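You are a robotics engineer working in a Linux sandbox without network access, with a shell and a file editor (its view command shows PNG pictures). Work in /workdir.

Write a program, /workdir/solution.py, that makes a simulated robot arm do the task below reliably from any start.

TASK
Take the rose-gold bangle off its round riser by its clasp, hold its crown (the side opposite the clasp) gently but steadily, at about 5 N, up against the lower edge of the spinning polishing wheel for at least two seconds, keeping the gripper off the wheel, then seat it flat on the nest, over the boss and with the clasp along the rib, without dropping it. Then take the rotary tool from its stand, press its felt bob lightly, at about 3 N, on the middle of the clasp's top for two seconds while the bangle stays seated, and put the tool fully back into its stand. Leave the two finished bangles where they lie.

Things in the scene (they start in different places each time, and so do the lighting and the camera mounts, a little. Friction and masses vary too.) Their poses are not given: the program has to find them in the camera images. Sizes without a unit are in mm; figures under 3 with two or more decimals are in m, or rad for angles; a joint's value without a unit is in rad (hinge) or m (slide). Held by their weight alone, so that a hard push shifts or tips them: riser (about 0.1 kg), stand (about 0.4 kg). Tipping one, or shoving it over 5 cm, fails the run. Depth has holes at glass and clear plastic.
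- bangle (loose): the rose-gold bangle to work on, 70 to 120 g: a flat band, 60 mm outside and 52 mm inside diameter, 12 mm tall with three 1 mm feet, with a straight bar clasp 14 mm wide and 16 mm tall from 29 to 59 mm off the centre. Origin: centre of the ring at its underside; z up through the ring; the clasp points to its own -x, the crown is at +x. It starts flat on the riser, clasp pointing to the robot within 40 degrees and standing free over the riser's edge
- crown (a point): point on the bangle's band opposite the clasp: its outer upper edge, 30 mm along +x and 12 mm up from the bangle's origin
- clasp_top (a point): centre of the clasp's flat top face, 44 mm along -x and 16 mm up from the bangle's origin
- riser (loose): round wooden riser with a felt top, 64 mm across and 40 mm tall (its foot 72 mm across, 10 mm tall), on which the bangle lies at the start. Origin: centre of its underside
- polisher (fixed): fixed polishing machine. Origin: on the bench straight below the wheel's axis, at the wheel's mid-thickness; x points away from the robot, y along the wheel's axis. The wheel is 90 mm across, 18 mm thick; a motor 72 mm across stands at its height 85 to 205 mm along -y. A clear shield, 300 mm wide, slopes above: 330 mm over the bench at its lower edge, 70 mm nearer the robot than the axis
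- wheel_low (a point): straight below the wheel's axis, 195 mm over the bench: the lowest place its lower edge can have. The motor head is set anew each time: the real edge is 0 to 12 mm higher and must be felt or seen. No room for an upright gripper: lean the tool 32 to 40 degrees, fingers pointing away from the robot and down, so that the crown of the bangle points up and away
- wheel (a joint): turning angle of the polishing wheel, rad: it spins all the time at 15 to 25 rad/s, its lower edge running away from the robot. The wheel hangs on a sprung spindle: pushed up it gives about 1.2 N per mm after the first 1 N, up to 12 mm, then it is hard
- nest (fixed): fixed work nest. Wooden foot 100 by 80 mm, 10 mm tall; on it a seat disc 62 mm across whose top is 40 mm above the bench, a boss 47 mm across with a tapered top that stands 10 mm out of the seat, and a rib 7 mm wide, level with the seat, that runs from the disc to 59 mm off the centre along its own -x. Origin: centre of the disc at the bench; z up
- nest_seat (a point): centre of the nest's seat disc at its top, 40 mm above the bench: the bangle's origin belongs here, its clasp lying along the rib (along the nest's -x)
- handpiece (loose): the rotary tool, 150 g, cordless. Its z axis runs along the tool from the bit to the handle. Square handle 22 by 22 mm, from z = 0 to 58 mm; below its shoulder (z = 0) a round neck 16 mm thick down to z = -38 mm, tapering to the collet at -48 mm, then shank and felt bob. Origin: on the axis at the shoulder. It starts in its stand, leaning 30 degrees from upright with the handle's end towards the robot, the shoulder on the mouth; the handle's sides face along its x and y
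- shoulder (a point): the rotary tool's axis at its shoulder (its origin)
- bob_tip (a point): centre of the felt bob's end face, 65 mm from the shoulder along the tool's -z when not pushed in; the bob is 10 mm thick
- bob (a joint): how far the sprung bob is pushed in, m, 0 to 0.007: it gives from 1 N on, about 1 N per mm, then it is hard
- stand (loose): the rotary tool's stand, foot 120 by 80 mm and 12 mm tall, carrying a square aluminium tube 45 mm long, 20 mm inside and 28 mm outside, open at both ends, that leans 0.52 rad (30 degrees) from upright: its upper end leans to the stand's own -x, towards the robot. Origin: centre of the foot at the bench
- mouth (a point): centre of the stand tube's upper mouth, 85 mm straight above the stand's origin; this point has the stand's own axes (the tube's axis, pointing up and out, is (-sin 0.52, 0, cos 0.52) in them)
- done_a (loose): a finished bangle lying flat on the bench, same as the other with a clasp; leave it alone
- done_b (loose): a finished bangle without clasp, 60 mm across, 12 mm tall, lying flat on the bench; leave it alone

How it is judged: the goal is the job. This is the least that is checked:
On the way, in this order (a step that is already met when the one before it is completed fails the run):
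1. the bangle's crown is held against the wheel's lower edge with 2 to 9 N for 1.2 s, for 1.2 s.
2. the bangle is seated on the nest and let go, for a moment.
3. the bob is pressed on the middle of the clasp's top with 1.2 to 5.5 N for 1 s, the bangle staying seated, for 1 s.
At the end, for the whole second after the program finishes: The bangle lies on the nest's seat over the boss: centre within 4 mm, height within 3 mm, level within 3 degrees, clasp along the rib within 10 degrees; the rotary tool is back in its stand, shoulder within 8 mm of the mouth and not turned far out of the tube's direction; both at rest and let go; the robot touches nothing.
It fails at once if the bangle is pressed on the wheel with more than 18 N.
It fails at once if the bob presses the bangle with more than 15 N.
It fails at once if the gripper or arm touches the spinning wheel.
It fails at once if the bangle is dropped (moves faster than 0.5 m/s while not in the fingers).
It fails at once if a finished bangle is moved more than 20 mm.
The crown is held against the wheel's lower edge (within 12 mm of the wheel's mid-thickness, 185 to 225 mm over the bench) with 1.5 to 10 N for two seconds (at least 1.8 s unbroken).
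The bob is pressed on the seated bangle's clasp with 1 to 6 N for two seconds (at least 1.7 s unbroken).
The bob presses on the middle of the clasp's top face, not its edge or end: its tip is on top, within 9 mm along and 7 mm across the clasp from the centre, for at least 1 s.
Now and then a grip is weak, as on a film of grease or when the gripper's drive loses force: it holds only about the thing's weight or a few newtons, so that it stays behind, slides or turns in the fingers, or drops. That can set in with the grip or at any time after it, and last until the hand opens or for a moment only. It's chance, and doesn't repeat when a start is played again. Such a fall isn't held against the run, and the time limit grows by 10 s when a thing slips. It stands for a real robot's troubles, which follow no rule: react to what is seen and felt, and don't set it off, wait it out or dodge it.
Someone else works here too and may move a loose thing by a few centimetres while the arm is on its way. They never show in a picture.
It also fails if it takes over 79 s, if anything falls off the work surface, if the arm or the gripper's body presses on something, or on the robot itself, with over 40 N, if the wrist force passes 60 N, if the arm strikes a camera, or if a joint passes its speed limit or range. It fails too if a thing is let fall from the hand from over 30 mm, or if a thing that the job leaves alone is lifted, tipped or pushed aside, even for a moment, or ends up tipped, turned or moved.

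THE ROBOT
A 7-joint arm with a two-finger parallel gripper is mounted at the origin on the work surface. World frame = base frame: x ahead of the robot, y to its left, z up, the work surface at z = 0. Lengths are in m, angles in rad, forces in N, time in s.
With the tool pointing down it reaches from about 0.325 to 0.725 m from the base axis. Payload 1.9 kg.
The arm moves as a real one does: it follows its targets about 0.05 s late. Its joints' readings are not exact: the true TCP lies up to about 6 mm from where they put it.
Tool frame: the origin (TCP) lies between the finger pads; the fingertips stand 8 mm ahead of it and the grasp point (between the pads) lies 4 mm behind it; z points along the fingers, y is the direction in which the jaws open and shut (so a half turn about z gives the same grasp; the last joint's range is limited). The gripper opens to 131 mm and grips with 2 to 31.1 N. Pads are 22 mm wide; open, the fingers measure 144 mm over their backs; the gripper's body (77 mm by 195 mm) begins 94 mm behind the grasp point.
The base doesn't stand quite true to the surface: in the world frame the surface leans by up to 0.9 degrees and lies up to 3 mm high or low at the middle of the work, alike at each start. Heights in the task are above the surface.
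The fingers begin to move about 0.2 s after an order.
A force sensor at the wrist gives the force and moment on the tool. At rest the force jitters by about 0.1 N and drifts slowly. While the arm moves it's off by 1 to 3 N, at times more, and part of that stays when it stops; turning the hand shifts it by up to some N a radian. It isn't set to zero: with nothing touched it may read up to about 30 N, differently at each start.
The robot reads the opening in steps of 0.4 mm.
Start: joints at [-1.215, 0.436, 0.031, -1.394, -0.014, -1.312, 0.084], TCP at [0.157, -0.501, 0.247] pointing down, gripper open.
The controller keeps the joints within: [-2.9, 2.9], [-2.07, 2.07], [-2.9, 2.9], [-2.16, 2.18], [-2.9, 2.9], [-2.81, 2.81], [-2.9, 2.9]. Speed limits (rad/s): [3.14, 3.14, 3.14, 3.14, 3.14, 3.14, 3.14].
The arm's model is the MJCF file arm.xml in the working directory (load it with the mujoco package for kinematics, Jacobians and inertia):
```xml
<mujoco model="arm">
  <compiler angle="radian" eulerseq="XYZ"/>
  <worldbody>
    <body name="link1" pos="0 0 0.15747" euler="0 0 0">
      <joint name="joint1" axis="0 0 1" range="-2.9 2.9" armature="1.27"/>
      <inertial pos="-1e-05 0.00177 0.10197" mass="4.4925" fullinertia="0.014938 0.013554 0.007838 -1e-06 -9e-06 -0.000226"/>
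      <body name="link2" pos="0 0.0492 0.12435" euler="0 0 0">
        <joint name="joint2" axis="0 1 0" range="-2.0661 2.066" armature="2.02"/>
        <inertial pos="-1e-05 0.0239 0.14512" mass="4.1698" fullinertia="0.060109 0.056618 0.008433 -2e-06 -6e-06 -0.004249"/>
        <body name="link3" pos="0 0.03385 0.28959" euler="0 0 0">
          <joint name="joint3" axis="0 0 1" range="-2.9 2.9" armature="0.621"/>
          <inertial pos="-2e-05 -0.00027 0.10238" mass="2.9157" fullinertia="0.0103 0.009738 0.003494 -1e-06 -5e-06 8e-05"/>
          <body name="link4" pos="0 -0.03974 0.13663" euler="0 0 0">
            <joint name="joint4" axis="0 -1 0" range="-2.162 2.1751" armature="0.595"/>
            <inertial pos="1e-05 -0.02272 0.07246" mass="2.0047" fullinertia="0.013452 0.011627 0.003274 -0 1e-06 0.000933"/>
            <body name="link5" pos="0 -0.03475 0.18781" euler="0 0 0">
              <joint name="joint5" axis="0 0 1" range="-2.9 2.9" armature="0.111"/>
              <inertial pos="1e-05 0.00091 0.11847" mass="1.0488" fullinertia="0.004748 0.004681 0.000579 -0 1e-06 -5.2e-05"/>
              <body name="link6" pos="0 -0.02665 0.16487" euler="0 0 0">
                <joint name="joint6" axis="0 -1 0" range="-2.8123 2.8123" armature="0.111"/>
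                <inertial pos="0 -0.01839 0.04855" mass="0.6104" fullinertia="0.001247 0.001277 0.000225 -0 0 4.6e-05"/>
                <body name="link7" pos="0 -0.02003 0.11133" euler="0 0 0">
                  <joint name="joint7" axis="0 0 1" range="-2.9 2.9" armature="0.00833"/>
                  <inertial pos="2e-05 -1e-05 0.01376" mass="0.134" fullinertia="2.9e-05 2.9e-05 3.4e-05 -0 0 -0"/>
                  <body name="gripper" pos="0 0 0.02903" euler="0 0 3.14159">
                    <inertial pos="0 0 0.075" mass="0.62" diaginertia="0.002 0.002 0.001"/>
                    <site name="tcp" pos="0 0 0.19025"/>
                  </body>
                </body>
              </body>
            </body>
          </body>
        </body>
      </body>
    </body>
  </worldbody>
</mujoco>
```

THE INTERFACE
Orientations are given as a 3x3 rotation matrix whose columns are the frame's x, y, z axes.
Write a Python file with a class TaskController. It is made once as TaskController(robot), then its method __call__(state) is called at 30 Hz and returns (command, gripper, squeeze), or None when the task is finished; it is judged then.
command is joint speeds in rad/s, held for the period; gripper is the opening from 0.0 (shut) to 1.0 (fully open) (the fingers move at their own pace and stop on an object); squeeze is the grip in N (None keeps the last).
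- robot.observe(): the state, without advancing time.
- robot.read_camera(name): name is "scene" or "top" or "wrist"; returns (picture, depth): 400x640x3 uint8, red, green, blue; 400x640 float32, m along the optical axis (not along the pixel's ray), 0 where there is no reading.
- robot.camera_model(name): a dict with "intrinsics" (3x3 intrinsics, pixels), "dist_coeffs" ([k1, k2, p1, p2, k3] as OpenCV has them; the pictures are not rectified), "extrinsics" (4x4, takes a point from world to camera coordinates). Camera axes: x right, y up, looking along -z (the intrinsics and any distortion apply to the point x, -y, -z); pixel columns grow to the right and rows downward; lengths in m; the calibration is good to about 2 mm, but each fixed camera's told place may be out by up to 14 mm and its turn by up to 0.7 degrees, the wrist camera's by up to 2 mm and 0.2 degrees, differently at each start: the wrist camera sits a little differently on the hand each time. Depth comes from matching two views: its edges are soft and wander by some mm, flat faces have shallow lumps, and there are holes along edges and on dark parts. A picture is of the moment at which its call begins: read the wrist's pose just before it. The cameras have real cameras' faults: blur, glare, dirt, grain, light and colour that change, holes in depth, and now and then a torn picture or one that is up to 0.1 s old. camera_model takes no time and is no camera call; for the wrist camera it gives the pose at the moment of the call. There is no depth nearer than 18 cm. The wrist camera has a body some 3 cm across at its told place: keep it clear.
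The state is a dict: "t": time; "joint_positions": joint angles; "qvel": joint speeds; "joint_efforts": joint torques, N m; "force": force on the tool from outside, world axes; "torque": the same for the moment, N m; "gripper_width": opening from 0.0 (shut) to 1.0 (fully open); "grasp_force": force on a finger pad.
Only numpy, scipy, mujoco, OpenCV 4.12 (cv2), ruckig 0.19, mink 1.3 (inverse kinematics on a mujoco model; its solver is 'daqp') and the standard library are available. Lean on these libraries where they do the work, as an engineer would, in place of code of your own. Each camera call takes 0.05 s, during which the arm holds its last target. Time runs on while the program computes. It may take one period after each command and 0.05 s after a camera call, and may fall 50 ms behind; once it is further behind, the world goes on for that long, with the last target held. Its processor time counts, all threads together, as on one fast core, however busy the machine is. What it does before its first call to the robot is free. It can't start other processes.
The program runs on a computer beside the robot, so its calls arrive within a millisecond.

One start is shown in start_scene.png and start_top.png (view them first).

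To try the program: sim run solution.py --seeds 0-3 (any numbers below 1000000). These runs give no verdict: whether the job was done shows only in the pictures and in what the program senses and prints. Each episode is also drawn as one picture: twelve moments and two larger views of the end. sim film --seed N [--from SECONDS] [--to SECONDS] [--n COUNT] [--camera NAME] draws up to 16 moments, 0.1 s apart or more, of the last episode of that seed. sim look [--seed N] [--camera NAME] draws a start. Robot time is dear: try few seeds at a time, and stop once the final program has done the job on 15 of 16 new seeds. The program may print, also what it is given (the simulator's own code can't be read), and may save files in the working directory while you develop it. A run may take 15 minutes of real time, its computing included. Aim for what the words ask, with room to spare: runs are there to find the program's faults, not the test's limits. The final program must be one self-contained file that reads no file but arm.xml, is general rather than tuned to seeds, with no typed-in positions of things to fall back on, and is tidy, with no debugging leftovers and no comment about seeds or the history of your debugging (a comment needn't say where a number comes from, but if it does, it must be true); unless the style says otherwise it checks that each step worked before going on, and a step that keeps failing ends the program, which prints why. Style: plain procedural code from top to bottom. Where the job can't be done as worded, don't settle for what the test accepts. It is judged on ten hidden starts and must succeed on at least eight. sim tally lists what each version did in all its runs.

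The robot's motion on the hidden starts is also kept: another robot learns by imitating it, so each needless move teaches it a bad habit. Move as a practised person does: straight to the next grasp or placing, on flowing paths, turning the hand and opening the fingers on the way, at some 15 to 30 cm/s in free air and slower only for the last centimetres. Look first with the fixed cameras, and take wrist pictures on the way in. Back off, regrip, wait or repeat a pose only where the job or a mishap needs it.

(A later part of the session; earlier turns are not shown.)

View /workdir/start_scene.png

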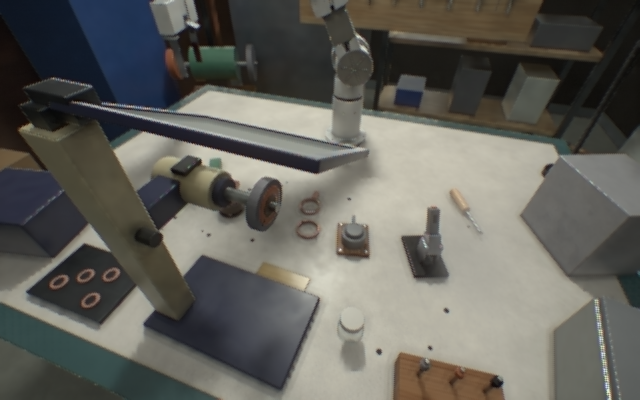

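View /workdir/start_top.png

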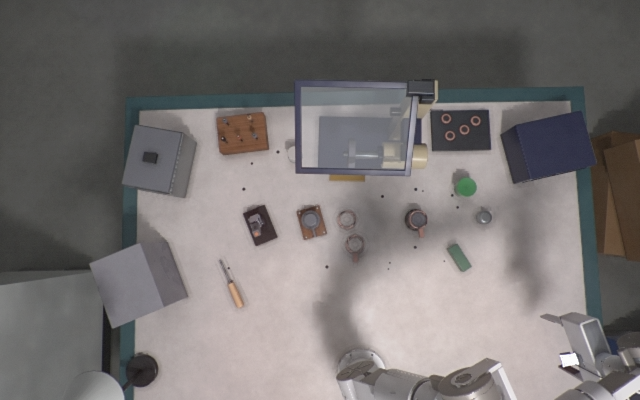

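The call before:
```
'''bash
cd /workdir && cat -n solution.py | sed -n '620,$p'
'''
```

```text
   620	def touch_down(job, direction, travel):
   621	    """Creep along a direction until something stops the hand, or for at most `travel`."""
   622	    step = 0.012 * PERIOD
   623	    zero = job.state["force"]
   624	    for _ in range(round(travel / step)):
   625	        if (zero - job.state["force"]) @ direction > 3.0:
   626	            break
   627	        job.goal[:3] += direction * step
   628	        yield from tick(job)
   629	
   630	
   631	def follow_yielding(job):
   632	    """Follow the legs, loosening the grip as far as needed for the held thing to pivot in it."""
   633	    zero, felt = job.state["force"], 0.0
   634	    while any(job.legs):
   635	        yield from tick(job)
   636	        felt += 0.6 * (job.state["force"][2] - zero[2] - felt)
   637	        if felt > 3.0:
   638	            job.squeeze = max(0.5 * job.squeeze, LIGHT_SQUEEZE)
   639	
   640	
   641	def skimming(lean):
   642	    """The height of a leaning hand whose fingertips just clear the surface."""
   643	    return (2 + 8 * np.cos(lean) + 11 * abs(np.sin(lean))) * MM
   644	
   645	
   646	def grasp(job, pose, width):
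   647	    """Shut the fingers on a thing of known pose and width."""
   648	    job.opening, job.squeeze = 0.0, SQUEEZE
   649	    yield from wait(job, 0.25)
   650	    gaps = []
   651	    while len(gaps) < 4 or (np.ptp(gaps[-4:]) > 0.5 * MM and len(gaps) < 40):
   652	        yield from tick(job)
   653	        gaps.append(finger_gap(job))
   654	    if abs(gaps[-1] - width) > 2.5 * MM:
   655	        raise Mishap("the fingers did not close on it squarely")
   656	    job.held, job.held_width, job.has_slipped = inv(hand_pose(job, job.state)) @ pose, width, False
   657	    job.held[1, 3] = 0.0
   658	    job.needs_firm_grip = True
   659	
   660	
   661	def let_go(job, opening):
   662	    job.held, job.needs_firm_grip, job.opening = None, False, opening
   663	    yield from wait(job, 0.3)
   664	    for _ in range(30):
   665	        if finger_gap(job) > opening - 6 * MM:
   666	            return
   667	        yield from tick(job)
   668	    raise JobFailed("the fingers do not open")
   669	
   670	
   671	def carry(job, pose):
   672	    """The hand pose that puts the held thing at a pose."""
   673	    return pose @ inv(job.held)
   674	
   675	
   676	def check_grip(job, view, shape):
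   677	    """Say whether the held thing has slipped in the fingers, and if so measure where it now is."""
   678	    if shape is BANGLE:
   679	        scorer, most_turn, turns, slides = band_scorer, 10, range(-126, 31, 6), range(-16, 9, 4)
   680	    else:
   681	        scorer, most_turn, turns, slides = tool_scorer, 5, range(-32, 33, 8), range(-32, 25, 8)
   682	
   683	    def is_small(change):
   684	        return abs(change[3]) < most_turn and np.hypot(change[0], change[2]) < 5
   685	
   686	    change, score = fit_grip(scorer(view), job.held)
   687	    note("grip", slipped(np.eye(4), change), score)
   688	    if is_small(change) and score > 0.55 and not job.has_slipped:
   689	        if shape is BANGLE and not job.camera_skew:
   690	            # The pads centre the bangle, so what sideways offset remains is the camera's.
   691	            job.camera_skew = change[1] * MM
   692	        return False
   693	    starts = [(x, 0, z, turn) for x in (-4, 0, 4) for z in slides for turn in turns]
   694	    change, score = fit_grip(scorer(take_view(job, "wrist")), job.held, starts)
   695	    note("GRIP", slipped(np.eye(4), change), score)
   696	    if score < 0.15:
   697	        raise Mishap("the held thing cannot be made out between the fingers")
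   698	    if job.has_slipped or not is_small(change):
   699	        job.held, job.has_slipped = slipped(job.held, change * [1, 0, 1, 1]), True
   700	    return not is_small(change)
   701	
   702	
   703	# ---------------------------------------------------------------- the first look
   704	
   705	def survey(job):
   706	    """Find everything roughly with the fixed cameras, in coordinates levelled on the bench."""
   707	    scene, top = take_view(job, "scene"), take_view(job, "top")
   708	    found = []
   709	    for name, shape, fine, turns in (("nest", NEST, NEST, range(-60, 61, 15)),
   710	                                     ("stand", LOADED_STAND, LOADED_STAND, range(-60, 91, 15)),
   711	                                     ("polisher", POLISHER, POLISHER_BASE, range(-24, 25, 6))):
   712	        pose, fit = refine(scene, fine, search(scene, shape, WORK_CENTRE, 0.45, np.radians(turns)))
   713	        note(name, pose, fit)
   714	        if fit < GOOD_FIT:
   715	            raise Mishap(f"the {name} was not found")
   716	        found.append(inv(scene.bench) @ pose)
   717	    job.nest, job.stand, job.polisher = found
   718	    rings = [(inv(top.bench) @ ring, height_at(top, ring)) for ring in rose_rings(top, 52 * MM, WORK_CENTRE, 0.45, 6)]
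   719	    raised = [ring for ring, height in rings if 0.025 < height < 0.06 and distance(ring, job.nest) > 0.08]
   720	    if not raised:
   721	        raise Mishap("the bangle was not found on its riser")
   722	    job.bangle, job.riser, job.on_riser = raised[0], raised[0] @ inv(ON_SEAT), True
   723	    job.finished = [at_height(ring, 0) for ring, height in rings if height < 0.015][:2]
   724	    job.first_top = top
   725	    for ring in job.finished: note("finished", ring, 0)
   726	    note("bangle", job.bangle, 0)
   727	    yield from tick(job)
   728	
   729	
   730	def look_again(job):
   731	    yield from wait(job, 0.1)
   732	
   733	
   734	def sight(job, name, find):
   735	    """Take wrist pictures until `find` gives a well-fitting pose. Returns it and the picture.
   736	
   737	    A picture taken on the move counts only if the bench lies in it as it did in the one before.
   738	    """
   739	    for _ in range(3):
   740	        view = take_view(job, "wrist")
   741	        pose, fit = find(view)
   742	        note(name, pose, fit)
   743	        below = levelled(at_height(view.hand, 0))
   744	        drift = coordinates(inv((view.bench if job.bench is None else job.bench) @ below) @ view.bench @ below)
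   745	        stale = any(job.legs) and (abs(drift[2]) > 5 * MM or np.hypot(*drift[4:]) > np.radians(1.3))
   746	        if fit > GOOD_FIT and not stale:
   747	            job.bench = view.bench
   748	            return pose, view
   749	        note("RETAKE", pose, stale)
   750	        yield from follow(job)
   751	        yield from wait(job, 0.15)
   752	    raise Mishap(f"the {name} was not seen where it should be")
   753	
   754	
   755	def close_in(job, name, find, pose, hand_for):
   756	    """Bring the hand to `hand_for(pose)`, just short of a loose thing, until it is seen to stay there."""
   757	    for _ in range(4):
   758	        aimed = pose
   759	        yield from go(job, hand_for(aimed), NEARBY, 0.2)
   760	        pose, _ = yield from sight(job, name, lambda view: find(job, view, aimed))
   761	        if distance(hand_for(aimed), hand_for(pose)) < 4 * MM:
   762	            return pose
   763	    raise Mishap(f"the {name} does not stay in one place")
   764	
   765	
   766	def look_over(job, reach, lean):
   767	    """Raise the empty hand and return a wrist picture of the bench round where it was."""
   768	    if job.goal[2] < 0.1:
   769	        yield from go(job, goal_pose(job) @ shift(z=70), NEARBY, 0.3)
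   770	    job.opening = FULL_OPENING
   771	    yield from cross(job, frame(yaw=bearing(goal_pose(job))) @ frame((reach, 0, 0.16), lean=lean))
   772	    yield from wait(job, 0.3)
   773	    return take_view(job, "wrist")
   774	
   775	
   776	def low_grip(job, place, leans):
   777	    """The first of the leans with which the hand has room to grasp at a level place on a surface."""
   778	    for lean in np.radians(leans):
   779	        grip = frame((0, 0, skimming(lean)), lean=lean)
   780	        hand = place @ grip
   781	        if clear_of_polisher(job, hand) and clear_of_polisher(job, hand @ shift(z=70)) and within_reach(job, hand):
   782	            return grip
   783	    raise JobFailed("a fallen thing lies where the hand cannot take it")
   784	
   785	
   786	# ---------------------------------------------------------------- the bangle
   787	
   788	def find_bangle(job, view, guess):
   789	    """The pose and fit of the bangle lying near the guess, on the riser or off it."""
   790	    if job.on_riser:
   791	        riser, _ = locate(view, LOADED_RISER, guess)
   792	        pose, fit = refine(view, BANGLE, riser @ ON_SEAT, support=(RISER, riser))
   793	        if fit > 0.9:
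   794	            job.riser = riser
   795	            return pose, fit
   796	    level = (inv(view.bench) @ guess @ shift(z=6))[2, 3] + 6 * MM
   797	    return best_bangle(view, rose_rings(view, level, guess[:2, 3], 0.04, 1))
   798	
   799	
   800	def best_bangle(view, rings):
   801	    """The best pose and fit of a bangle that lies, either way up, at one of the rings."""
   802	    fits = [refine(view, BANGLE, ring @ way_up, range(6)) for ring in rings for way_up in (np.eye(4), UPSIDE_DOWN)]
   803	    return max(((pose, fit * min(rose_share(view, pose) / 0.6, 1)) for pose, fit in fits),
   804	               key=lambda found: found[1], default=(None, 0.0))
   805	
   806	
   807	def under_clasp(bangle):
   808	    """The level frame, x towards the ring, at the lower side of the place where the clasp is held."""
   809	    return levelled(bangle @ shift(-45, 0, 8)) @ shift(z=-8)
   810	
   811	
   812	def pick_bangle(job):
   813	    guess, job.bangle = job.bangle, None
   814	    grip = shift(z=3) if job.on_riser else low_grip(job, under_clasp(guess), (0, 20, 35, 50, -15))
   815	
   816	    def hand_for(pose, back=30):
   817	        return under_clasp(pose) @ grip @ shift(z=back)
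   818	
   819	    job.opening = (42 if job.on_riser else 26) * MM
   820	    yield from go(job, hand_for(guess, 70), FAST, 0.25)
   821	    pose, _ = yield from sight(job, "bangle", lambda view: find_bangle(job, view, guess))
   822	    if abs(way_to(job, hand_for(pose))[3]) > np.radians(45):
   823	        raise Mishap("the bangle lies otherwise than expected")
   824	    job.bangle = yield from close_in(job, "bangle", find_bangle, pose, hand_for)
   825	    yield from go(job, hand_for(job.bangle, 0), CAREFUL, 0.2)
   826	    yield from grasp(job, job.bangle, 14 * MM)
   827	    job.taken_from = goal_pose(job)
   828	    yield from go(job, job.taken_from @ shift(z=30 if job.goal[2] > 0.035 else 68), NEARBY, 0.25)
   829	    if check_grip(job, take_view(job, "wrist"), BANGLE):
   830	        raise Mishap("the bangle turned in the fingers")
   831	    job.bangle, job.taken_from, job.on_riser = None, None, False
   832	    if job.held[2, 2] < 0 or abs(droop(job.held)) > np.radians(15 if job.polished else 6):
   833	        raise Mishap("the bangle is held at a slant or upside down")
   834	
   835	
   836	def droop(held):
   837	    """How far the held bangle's crown hangs below the level of an upright hand."""
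   838	    return (np.arctan2(-held[2, 0], held[0, 0]) + np.pi / 2) % (2 * np.pi) - np.pi / 2
   839	
   840	
   841	def polish_crown(job):
   842	    def crown_at(x, z):
   843	        return carry(job, job.polisher @ frame((x * MM, 0, z * MM), lean=WHEEL_LEAN) @ inv(CROWN))
   844	
   845	    def find_polisher(view):
   846	        return locate(view, POLISHER_BASE, job.polisher, 0.03, [0])
   847	
   848	    yield from go(job, crown_at(-25, 177), FAST, 0.2)
   849	    job.polisher, view = yield from sight(job, "polisher", find_polisher)
   850	    if check_grip(job, view, BANGLE):
   851	        raise Mishap("the bangle turned in the fingers")
   852	    job.at_wheel = True
   853	    yield from go(job, crown_at(0, 191), CAREFUL)
   854	    yield from wait(job, 0.1)
   855	    yield from press(job, job.polisher[:3, 2], 5.0, 27 * MM, 8 * MM)
   856	    note("pressed", inv(job.polisher) @ hand_pose(job, job.state) @ job.held @ CROWN, 1)
   857	    job.polished = True
   858	
   859	
   860	def leave_wheel(job):
   861	    if job.at_wheel:
   862	        job.at_wheel = False
   863	        yield from go(job, frame(job.polisher[:3, :3] @ [-10 * MM, 0, -22 * MM]) @ goal_pose(job), NEARBY, 0.35)
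   864	
   865	
   866	def seat_bangle(job):
   867	    def over_seat(z):
   868	        return carry(job, job.nest @ ON_SEAT @ shift(z=z))
   869	
   870	    yield from go(job, over_seat(48), FAST, 0.2)
   871	    job.nest, view = yield from sight(job, "nest", lambda view: locate(view, NEST, job.nest, 0.03, [0]))
   872	    if check_grip(job, view, BANGLE) and not (abs(droop(job.held)) < np.radians(20) and within_reach(job, over_seat(0))):
   873	        raise Mishap("the bangle turned in the fingers")
   874	    yield from go(job, over_seat(20), NEARBY, 0.2)
   875	    job.nest, _ = yield from sight(job, "nest", lambda view: refine(view, NEST, job.nest))
   876	    yield from go(job, over_seat(2.5), 0.04)
   877	    yield from touch_down(job, -job.nest[:3, 2], 6 * MM)
   878	    yield from let_go(job, 48 * MM)
   879	    job.bangle = job.nest @ ON_SEAT
   880	    yield from go(job, shift(z=45) @ goal_pose(job), NEARBY, 0.25)
   881	    offset, _ = yield from sight(job, "seated bangle", lambda view: find_seated(job, view))
   882	    job.bangle = job.nest @ ON_SEAT @ offset
   883	    x, y, z, yaw = coordinates(offset)[:4]
   884	    if np.hypot(x, y) > 3.5 * MM or abs(z) > 2.5 * MM or abs(yaw) > np.radians(8):
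   885	        raise Mishap("the bangle does not lie flat on the seat")
   886	
   887	
   888	def find_seated(job, view):
   889	    """The bangle's offset from the nest's seat, and its fit."""
   890	    nest, _ = refine(view, NEST, job.nest, support=(BANGLE, job.bangle))
   891	    pose, fit = refine(view, BANGLE, nest @ inv(job.nest) @ job.bangle, support=(NEST, nest))
   892	    return inv(nest @ ON_SEAT) @ pose, fit
   893	
   894	
   895	def work_on_bangle(job):
   896	    yield from pick_bangle(job)
   897	    if not job.polished:
   898	        yield from polish_crown(job)
   899	        yield from leave_wheel(job)
   900	    yield from seat_bangle(job)
   901	
   902	
   903	def free_lane(job, turns):
   904	    """The near end of a clear strip of bench, x along it, over which a leaning hand can be drawn back."""
   905	    cell, half = 5 * MM, 200
   906	    low, tall = np.ones((2, 2 * half, 2 * half), np.uint8)
   907	    top = job.first_top
   908	    depth = cv2.medianBlur(top.depth, 5)
   909	    points = apply(inv(top.bench) @ top.pose, (top.rays * depth[..., None])[depth > 0])
   910	    points = points[abs(points[:, :2]).max(axis=1) < (half - 1) * cell]
   911	    for free, height in ((low, 0.011), (tall, 0.06)):
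   912	        free[tuple((points[points[:, 2] > height, :2] / cell + half).astype(int).T)] = 0
   913	    known = [(job.riser, 0.04), (job.nest, 0.06), (job.stand, 0.07)] + [(done, 0.05) for done in job.finished]
   914	    for thing, radius in known:
   915	        cv2.circle(low, (thing[1::-1, 3] / cell + half).astype(int), round(radius / cell), 0, -1)
   916	    low, tall = (cv2.distanceTransform(free, cv2.DIST_L2, 5) * cell for free in (low, tall))
   917	
   918	    reach, angle, turn = np.meshgrid(np.arange(0.395, 0.56, 0.015), np.arange(-1.0, 0.6, 0.03), np.radians(turns))
   919	    end, along = (reach * np.exp(1j * angle)).ravel(), np.exp(1j * (angle + turn)).ravel()
   920	
   921	    def room(distances, offsets):
   922	        points = (end + np.outer(offsets, along)) / cell + half * (1 + 1j)
   923	        return distances[points.real.astype(int), points.imag.astype(int)].min(axis=0)
   924	
   925	    clearance = np.minimum(room(low, (0, 0.04, 0.08, 0.12)), room(tall, (-0.1, 0, 0.12)) - 0.06)
   926	    merit = np.minimum(clearance, 0.06) - 0.03 * abs(end - complex(*job.goal[:2])) - 0.002 * abs(turn.ravel())
   927	    merit[abs(end - 0.33 * np.sin(LAYING_LEAN) * along) < 0.385] = -np.inf     # the wrist would be too near the base
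   928	    best = merit.argmax()
   929	    note("lane", frame((end[best].real, end[best].imag, 0), np.angle(along[best])), clearance[best])
   930	    return frame((end[best].real, end[best].imag, 0), np.angle(along[best]))
   931	
   932	
   933	def lay_down(job):
   934	    """Lay the held bangle right side up on the bench by dragging its hanging crown until it is flat."""
   935	    check_grip(job, take_view(job, "wrist"), BANGLE)
   936	    # A bangle that is upside down is let hang and then laid the other way, with the hand half turned.
   937	    side = HALF_TURN if job.held[1, 1] < 0 else np.eye(4)
   938	    lane = free_lane(job, (-90, -60, 60, 90) if side is HALF_TURN else range(-90, 91, 15))
   939	
   940	    def hand_at(x, z, lean):
   941	        return lane @ frame((x, 0, z), lean=lean) @ side
   942	
   943	    if side is HALF_TURN:
   944	        yield from cross(job, hand_at(0.06, 0.15, -0.45))
   945	        job.squeeze = LIGHT_SQUEEZE
   946	        yield from wait(job, 0.8)
   947	        job.squeeze, job.has_slipped = SQUEEZE, True
   948	        job.held = slipped(job.held, (0, 0, 0, -80))
   949	    lean = None
   950	    for _ in range(3):
   951	        wanted = min(droop(side @ job.held), LAYING_LEAN)
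   952	        if lean is not None and abs(wanted - lean) < 0.1:
   953	            break
   954	        lean = wanted
   955	        run = 0.02 + 0.1 * np.sin(min(droop(side @ job.held) - lean, np.pi / 2))
   956	        yield from cross(job, hand_at(run, 0.15, lean))
   957	        yield from wait(job, 0.2)
   958	        view = take_view(job, "wrist")
   959	        check_grip(job, view, BANGLE)
   960	    lane = view.bench @ lane
   961	    hanging = -apply(frame(lean=lean) @ side @ job.held, BANGLE.corners)[:, 2].min()
   962	    end = skimming(lean)
   963	    start = max(hanging, end) + 8 * MM
   964	    run = min(1.7 * (start - end), 0.12)
   965	    yield from go(job, hand_at(run, start, lean), NEARBY, 0.15)
   966	    move(job, hand_at(0.45 * run, start - 0.3 * (start - end), lean), 0.05)
   967	    yield from follow_yielding(job)
   968	    move(job, hand_at(0, end, lean), 0.05)
   969	    yield from follow_yielding(job)
   970	    job.bangle = lane @ shift(x=45)
   971	
   972	
   973	def look_for_bangle(job):
   974	    """Find the fallen bangle: the best-fitting rose ring that is not one of the finished ones."""
   975	    view = yield from look_over(job, 0.46, 0.2)
   976	    rings = [ring for level in (12, 28, 52) for ring in rose_rings(view, level * MM, job.goal[:2] * 1.15, 0.25, 4)
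   977	             if min(distance(at_height(ring, 0), done) for done in job.finished) > 0.03]
   978	    pose, fit = best_bangle(view, rings)
   979	    if fit < GOOD_FIT:
   980	        raise Mishap("the fallen bangle was not found")
   981	    note("FALLEN", pose, fit)
   982	    job.bangle, job.on_riser = pose, distance(pose, job.riser @ ON_SEAT) < 0.02
   983	
   984	
   985	def recover_bangle(job):
   986	    """Put the bangle down if it is still held, and look for it if it has fallen."""
   987	    yield from brake(job)
   988	    yield from leave_wheel(job)
   989	    if job.held is not None and job.taken_from is not None:
   990	        move(job, shift(z=1) @ job.taken_from, 0.05)
   991	        yield from follow_yielding(job)
   992	    elif job.held is not None:
   993	        yield from lay_down(job)
   994	    job.taken_from = None
   995	    yield from let_go(job, (42 if job.on_riser else 26) * MM)
   996	    if job.bangle is None:
   997	        yield from look_for_bangle(job)
   998	    elif job.goal[2] < job.bangle[2, 3] + 0.04:
   999	        yield from go(job, goal_pose(job) @ shift(z=45), NEARBY, 0.3)
  1000	
  1001	
  1002	# ---------------------------------------------------------------- the rotary tool
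  1003	
  1004	def find_tool(job, view, guess):
  1005	    """The pose and fit of the tool in its stand; notes where the stand is."""
  1006	    resting = MOUTH @ shift(x=-2)           # the neck lies against the tube's lower wall
  1007	    stand, _ = locate(view, LOADED_STAND, guess @ inv(MOUTH))
  1008	    stand, fit = refine(view, STAND, stand, support=(TOOL, stand @ resting), blurs=(1.2, 1.2))
  1009	    tool, tool_fit = refine(view, TOOL, stand @ resting, (0, 1, 2), (STAND, stand), (2, 1.2, 1.2, 1.2))
  1010	    if fit > GOOD_FIT:
  1011	        job.stand = stand
  1012	    return tool, min(fit, tool_fit)
  1013	
  1014	
  1015	def shoulder_at(job, z):
  1016	    """The hand pose that holds the tool on the tube's axis, z mm out of the stand."""
  1017	    return carry(job, job.stand @ MOUTH @ shift(z=z))
  1018	
  1019	
  1020	def pick_tool(job):
  1021	    job.opening = 48 * MM
  1022	    yield from cross(job, job.stand @ MOUTH @ shift(z=105), 0.25)
  1023	    tool, _ = yield from sight(job, "tool", lambda view: find_tool(job, view, job.stand @ MOUTH))
  1024	    tool = yield from close_in(job, "tool", find_tool, tool, lambda pose: pose @ HANDLE_GRIP @ shift(z=52))
  1025	    yield from go(job, tool @ HANDLE_GRIP, 0.12, 0.2)
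  1026	    yield from grasp(job, tool, 22 * MM)
  1027	    job.taken_from = goal_pose(job)
  1028	    yield from go(job, shoulder_at(job, 45), NEARBY, 0.3)
  1029	    if check_grip(job, take_view(job, "wrist"), TOOL):
  1030	        raise Mishap("the tool slid in the fingers")
  1031	    yield from go(job, shoulder_at(job, 85), NEARBY, 0.25)
  1032	    job.taken_from, job.needs_firm_grip = None, False     # out of the tube, the way on is as short as the way back
  1033	
  1034	
  1035	def buff_clasp(job):
  1036	    spot = frame((job.bangle @ CLASP_TOP)[:3, 3], job.goal[3])
  1037	
  1038	    def bob_at(z):
  1039	        return carry(job, spot @ shift(z=z) @ inv(BOB_TIP))
  1040	
  1041	    yield from go(job, bob_at(32), FAST, 0.2)
  1042	    if check_grip(job, take_view(job, "wrist"), TOOL):
  1043	        raise Mishap("the tool slid in the fingers")
  1044	    yield from go(job, bob_at(7), CAREFUL)
  1045	    offset, view = yield from sight(job, "seated bangle", lambda view: find_seated(job, view))
  1046	    if distance(offset, np.eye(4)) > 7 * MM:
  1047	        raise JobFailed("the bangle no longer lies on the seat")
  1048	    if check_grip(job, view, TOOL):
  1049	        raise Mishap("the tool slid in the fingers")
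  1050	    yield from press(job, -job.bangle[:3, 2], 3.0, 16 * MM, 6 * MM)
  1051	    note("pressed", inv(job.bangle @ CLASP_TOP) @ hand_pose(job, job.state) @ job.held @ BOB_TIP, 1)
  1052	    job.buffed = True
  1053	
  1054	
  1055	def find_stand(job, view, guess):
  1056	    return locate(view, STAND, guess)
  1057	
  1058	
  1059	def return_tool(job):
  1060	    yield from cross(job, shoulder_at(job, 100), 0.25)
  1061	    stand, view = yield from sight(job, "stand", lambda view: find_stand(job, view, job.stand))
  1062	    if check_grip(job, view, TOOL):
  1063	        yield from go(job, shoulder_at(job, 100), NEARBY)
  1064	        check_grip(job, take_view(job, "wrist"), TOOL)
  1065	    job.stand = yield from close_in(job, "stand", find_stand, stand, lambda pose: carry(job, pose @ MOUTH @ shift(z=76)))
  1066	    yield from go(job, shoulder_at(job, 3), 0.09)
  1067	    yield from touch_down(job, -(job.stand @ MOUTH)[:3, 2], 9 * MM)
  1068	    yield from let_go(job, 48 * MM)
  1069	    yield from go(job, goal_pose(job) @ shift(z=60), NEARBY)
  1070	
  1071	
  1072	def tool_is_home(job):
  1073	    tool, _ = yield from sight(job, "tool", lambda view: find_tool(job, view, job.stand @ MOUTH))
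  1074	    note("end", inv(job.stand @ MOUTH) @ tool, 1)
  1075	    return distance(tool, job.stand @ MOUTH) < 5 * MM
  1076	
  1077	
  1078	def work_with_tool(job):
  1079	    if job.buffed and (yield from tool_is_home(job)):
  1080	        return
  1081	    yield from pick_tool(job)
  1082	    if not job.buffed:
  1083	        yield from buff_clasp(job)
  1084	    yield from return_tool(job)
  1085	    if not (yield from tool_is_home(job)):
  1086	        raise Mishap("the tool is not fully in its stand")
  1087	
  1088	
  1089	def find_fallen_tool(job, view, guess):
  1090	    pose, _ = locate(view, FALLEN_TOOL, guess, 0.02, (-10, 0, 10))
  1091	    return refine(view, FALLEN_TOOL, pose, (0, 1, 2, 4, 5))
  1092	
  1093	
  1094	def raise_fallen_tool(job, view):
  1095	    """Take the fallen tool by the handle's end and let it swing bob down in a light grip as it rises."""
  1096	    guesses = [search(view, FALLEN_TOOL, job.goal[:2] * 1.15, 0.17, np.radians(range(first, first + 90, 10)))
  1097	               for first in range(-180, 180, 90)]
  1098	    pose, fit = max((find_fallen_tool(job, view, guess) for guess in guesses), key=lambda found: found[1])
  1099	    note("FALLEN", pose, fit)
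  1100	    if fit < GOOD_FIT:
  1101	        raise Mishap("the fallen tool was not found")
  1102	    grip = low_grip(job, levelled(pose @ shift(x=-44)), (0, -12, -24))
  1103	
  1104	    def hand_for(pose, back=35):
  1105	        return levelled(pose @ shift(x=-44)) @ grip @ shift(z=back)
  1106	
  1107	    job.opening = 42 * MM
  1108	    yield from go(job, hand_for(pose, 100), FAST, 0.3)
  1109	    pose = yield from close_in(job, "fallen tool", find_fallen_tool, pose, hand_for)
  1110	    yield from go(job, hand_for(pose, 0), CAREFUL, 0.2)
  1111	    yield from grasp(job, pose @ ON_ITS_SIDE, 22 * MM)
  1112	    job.squeeze, job.needs_firm_grip = LIGHT_SQUEEZE, False
  1113	    yield from wait(job, 0.2)
  1114	    for angle in np.radians([25, 50, 72]):
  1115	        arc = shift(x=109 * (1 - np.cos(angle)) - 44, z=109 * np.sin(angle))
  1116	        yield from go(job, levelled(pose) @ arc @ grip, CAREFUL, 0.25)
  1117	    yield from follow(job)
  1118	    job.squeeze = SQUEEZE
  1119	    job.held, job.has_slipped = slipped(job.held, (0, 0, 0, -58)), True
  1120	    yield from wait(job, 0.3)
  1121	    yield from go(job, at_height(goal_pose(job), 0.19), NEARBY)
  1122	    check_grip(job, take_view(job, "wrist"), TOOL)
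  1123	    if not within_reach(job, shoulder_at(job, 0)):
  1124	        raise JobFailed("the fallen tool cannot be brought in line with its stand")
  1125	
  1126	
  1127	def recover_tool(job):
  1128	    """Get the tool back into its stand and the hand off it, from wherever the tool is."""
  1129	    yield from brake(job)
  1130	    if job.held is not None and job.taken_from is not None:
  1131	        yield from go(job, job.taken_from, CAREFUL)
  1132	        yield from let_go(job, 48 * MM)
  1133	    job.taken_from = None
  1134	    if job.held is None:
  1135	        yield from let_go(job, 48 * MM)
  1136	        if distance(goal_pose(job), job.stand @ MOUTH) < 0.09:
  1137	            yield from go(job, job.stand @ MOUTH @ shift(z=95), NEARBY)
  1138	            view = take_view(job, "wrist")
  1139	        else:
  1140	            view = yield from look_over(job, 0.41, 0.0)
  1141	        if find_tool(job, view, job.stand @ MOUTH)[1] > GOOD_FIT:
  1142	            return
  1143	        yield from raise_fallen_tool(job, view)
  1144	    elif distance(goal_pose(job), shoulder_at(job, 40)) < 0.045:
  1145	        yield from go(job, shoulder_at(job, 85), CAREFUL, 0.2)
  1146	    else:
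  1147	        check_grip(job, take_view(job, "wrist"), TOOL)
  1148	    yield from return_tool(job)
  1149	
  1150	
  1151	# ---------------------------------------------------------------- the job
  1152	
  1153	def keep_trying(job, name, step, recover):
  1154	    """Do a step; after a mishap put things in order and do it again, a few times at most."""
  1155	    for attempt in range(TRIES):
  1156	        try:
  1157	            if attempt:
  1158	                yield from recover(job)
  1159	            yield from step(job)
  1160	            return
  1161	        except Mishap as mishap:
  1162	            reason = mishap
  1163	            print(f"{job.state['t']:.1f} s, {name}: {reason}")
  1164	    yield from brake(job)
  1165	    raise JobFailed(f"{name} failed {TRIES} times, last because {reason}")
  1166	
  1167	
  1168	def do_job(job):
  1169	    yield from keep_trying(job, "the first look", survey, look_again)
  1170	    yield from keep_trying(job, "work on the bangle", work_on_bangle, recover_bangle)
  1171	    yield from keep_trying(job, "work with the tool", work_with_tool, recover_tool)
  1172	
  1173	
  1174	def note(name, pose, value):
  1175	    pass
  1176	
  1177	
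  1178	class TaskController:
  1179	    def __init__(self, robot):
  1180	        model = mujoco.MjModel.from_xml_path("arm.xml")
  1181	        speeds = {model.joint(k).name: 2.4 for k in range(model.njnt)}
  1182	        job = SimpleNamespace(
  1183	            robot=robot, state=robot.observe(), rays={}, camera_skew=0.0, bench=None,
  1184	            measured=mink.Configuration(model), commanded=mink.Configuration(model), trial=mink.Configuration(model),
  1185	            reach=mink.FrameTask("tcp", "site", 1.0, 0.3), posture=mink.PostureTask(model, 0.003, gain=0.02),
  1186	            limits=[mink.ConfigurationLimit(model, min_distance_from_limits=0.02), mink.VelocityLimit(model, speeds)],
  1187	            legs=[], lagging=0.0, stride=np.zeros(6), opening=FULL_OPENING, squeeze=SQUEEZE, watchful=True,
  1188	            held=None, needs_firm_grip=False, weak_for=0.0, taken_from=None, at_wheel=False, polished=False, buffed=False)
  1189	        job.commanded.update(job.state["joint_positions"])
  1190	        job.goal = coordinates(hand_pose(job, job.state))
  1191	        job.target, job.usual_force = job.goal.copy(), job.state["force"]
  1192	        self.job, self.steps = job, do_job(job)
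  1193	
  1194	    def __call__(self, state):
  1195	        self.job.state = state
  1196	        try:
  1197	            return next(self.steps, None)
  1198	        except (JobFailed, Mishap) as reason:
  1199	            print("Stopped:", reason)
  1200	            return None
```

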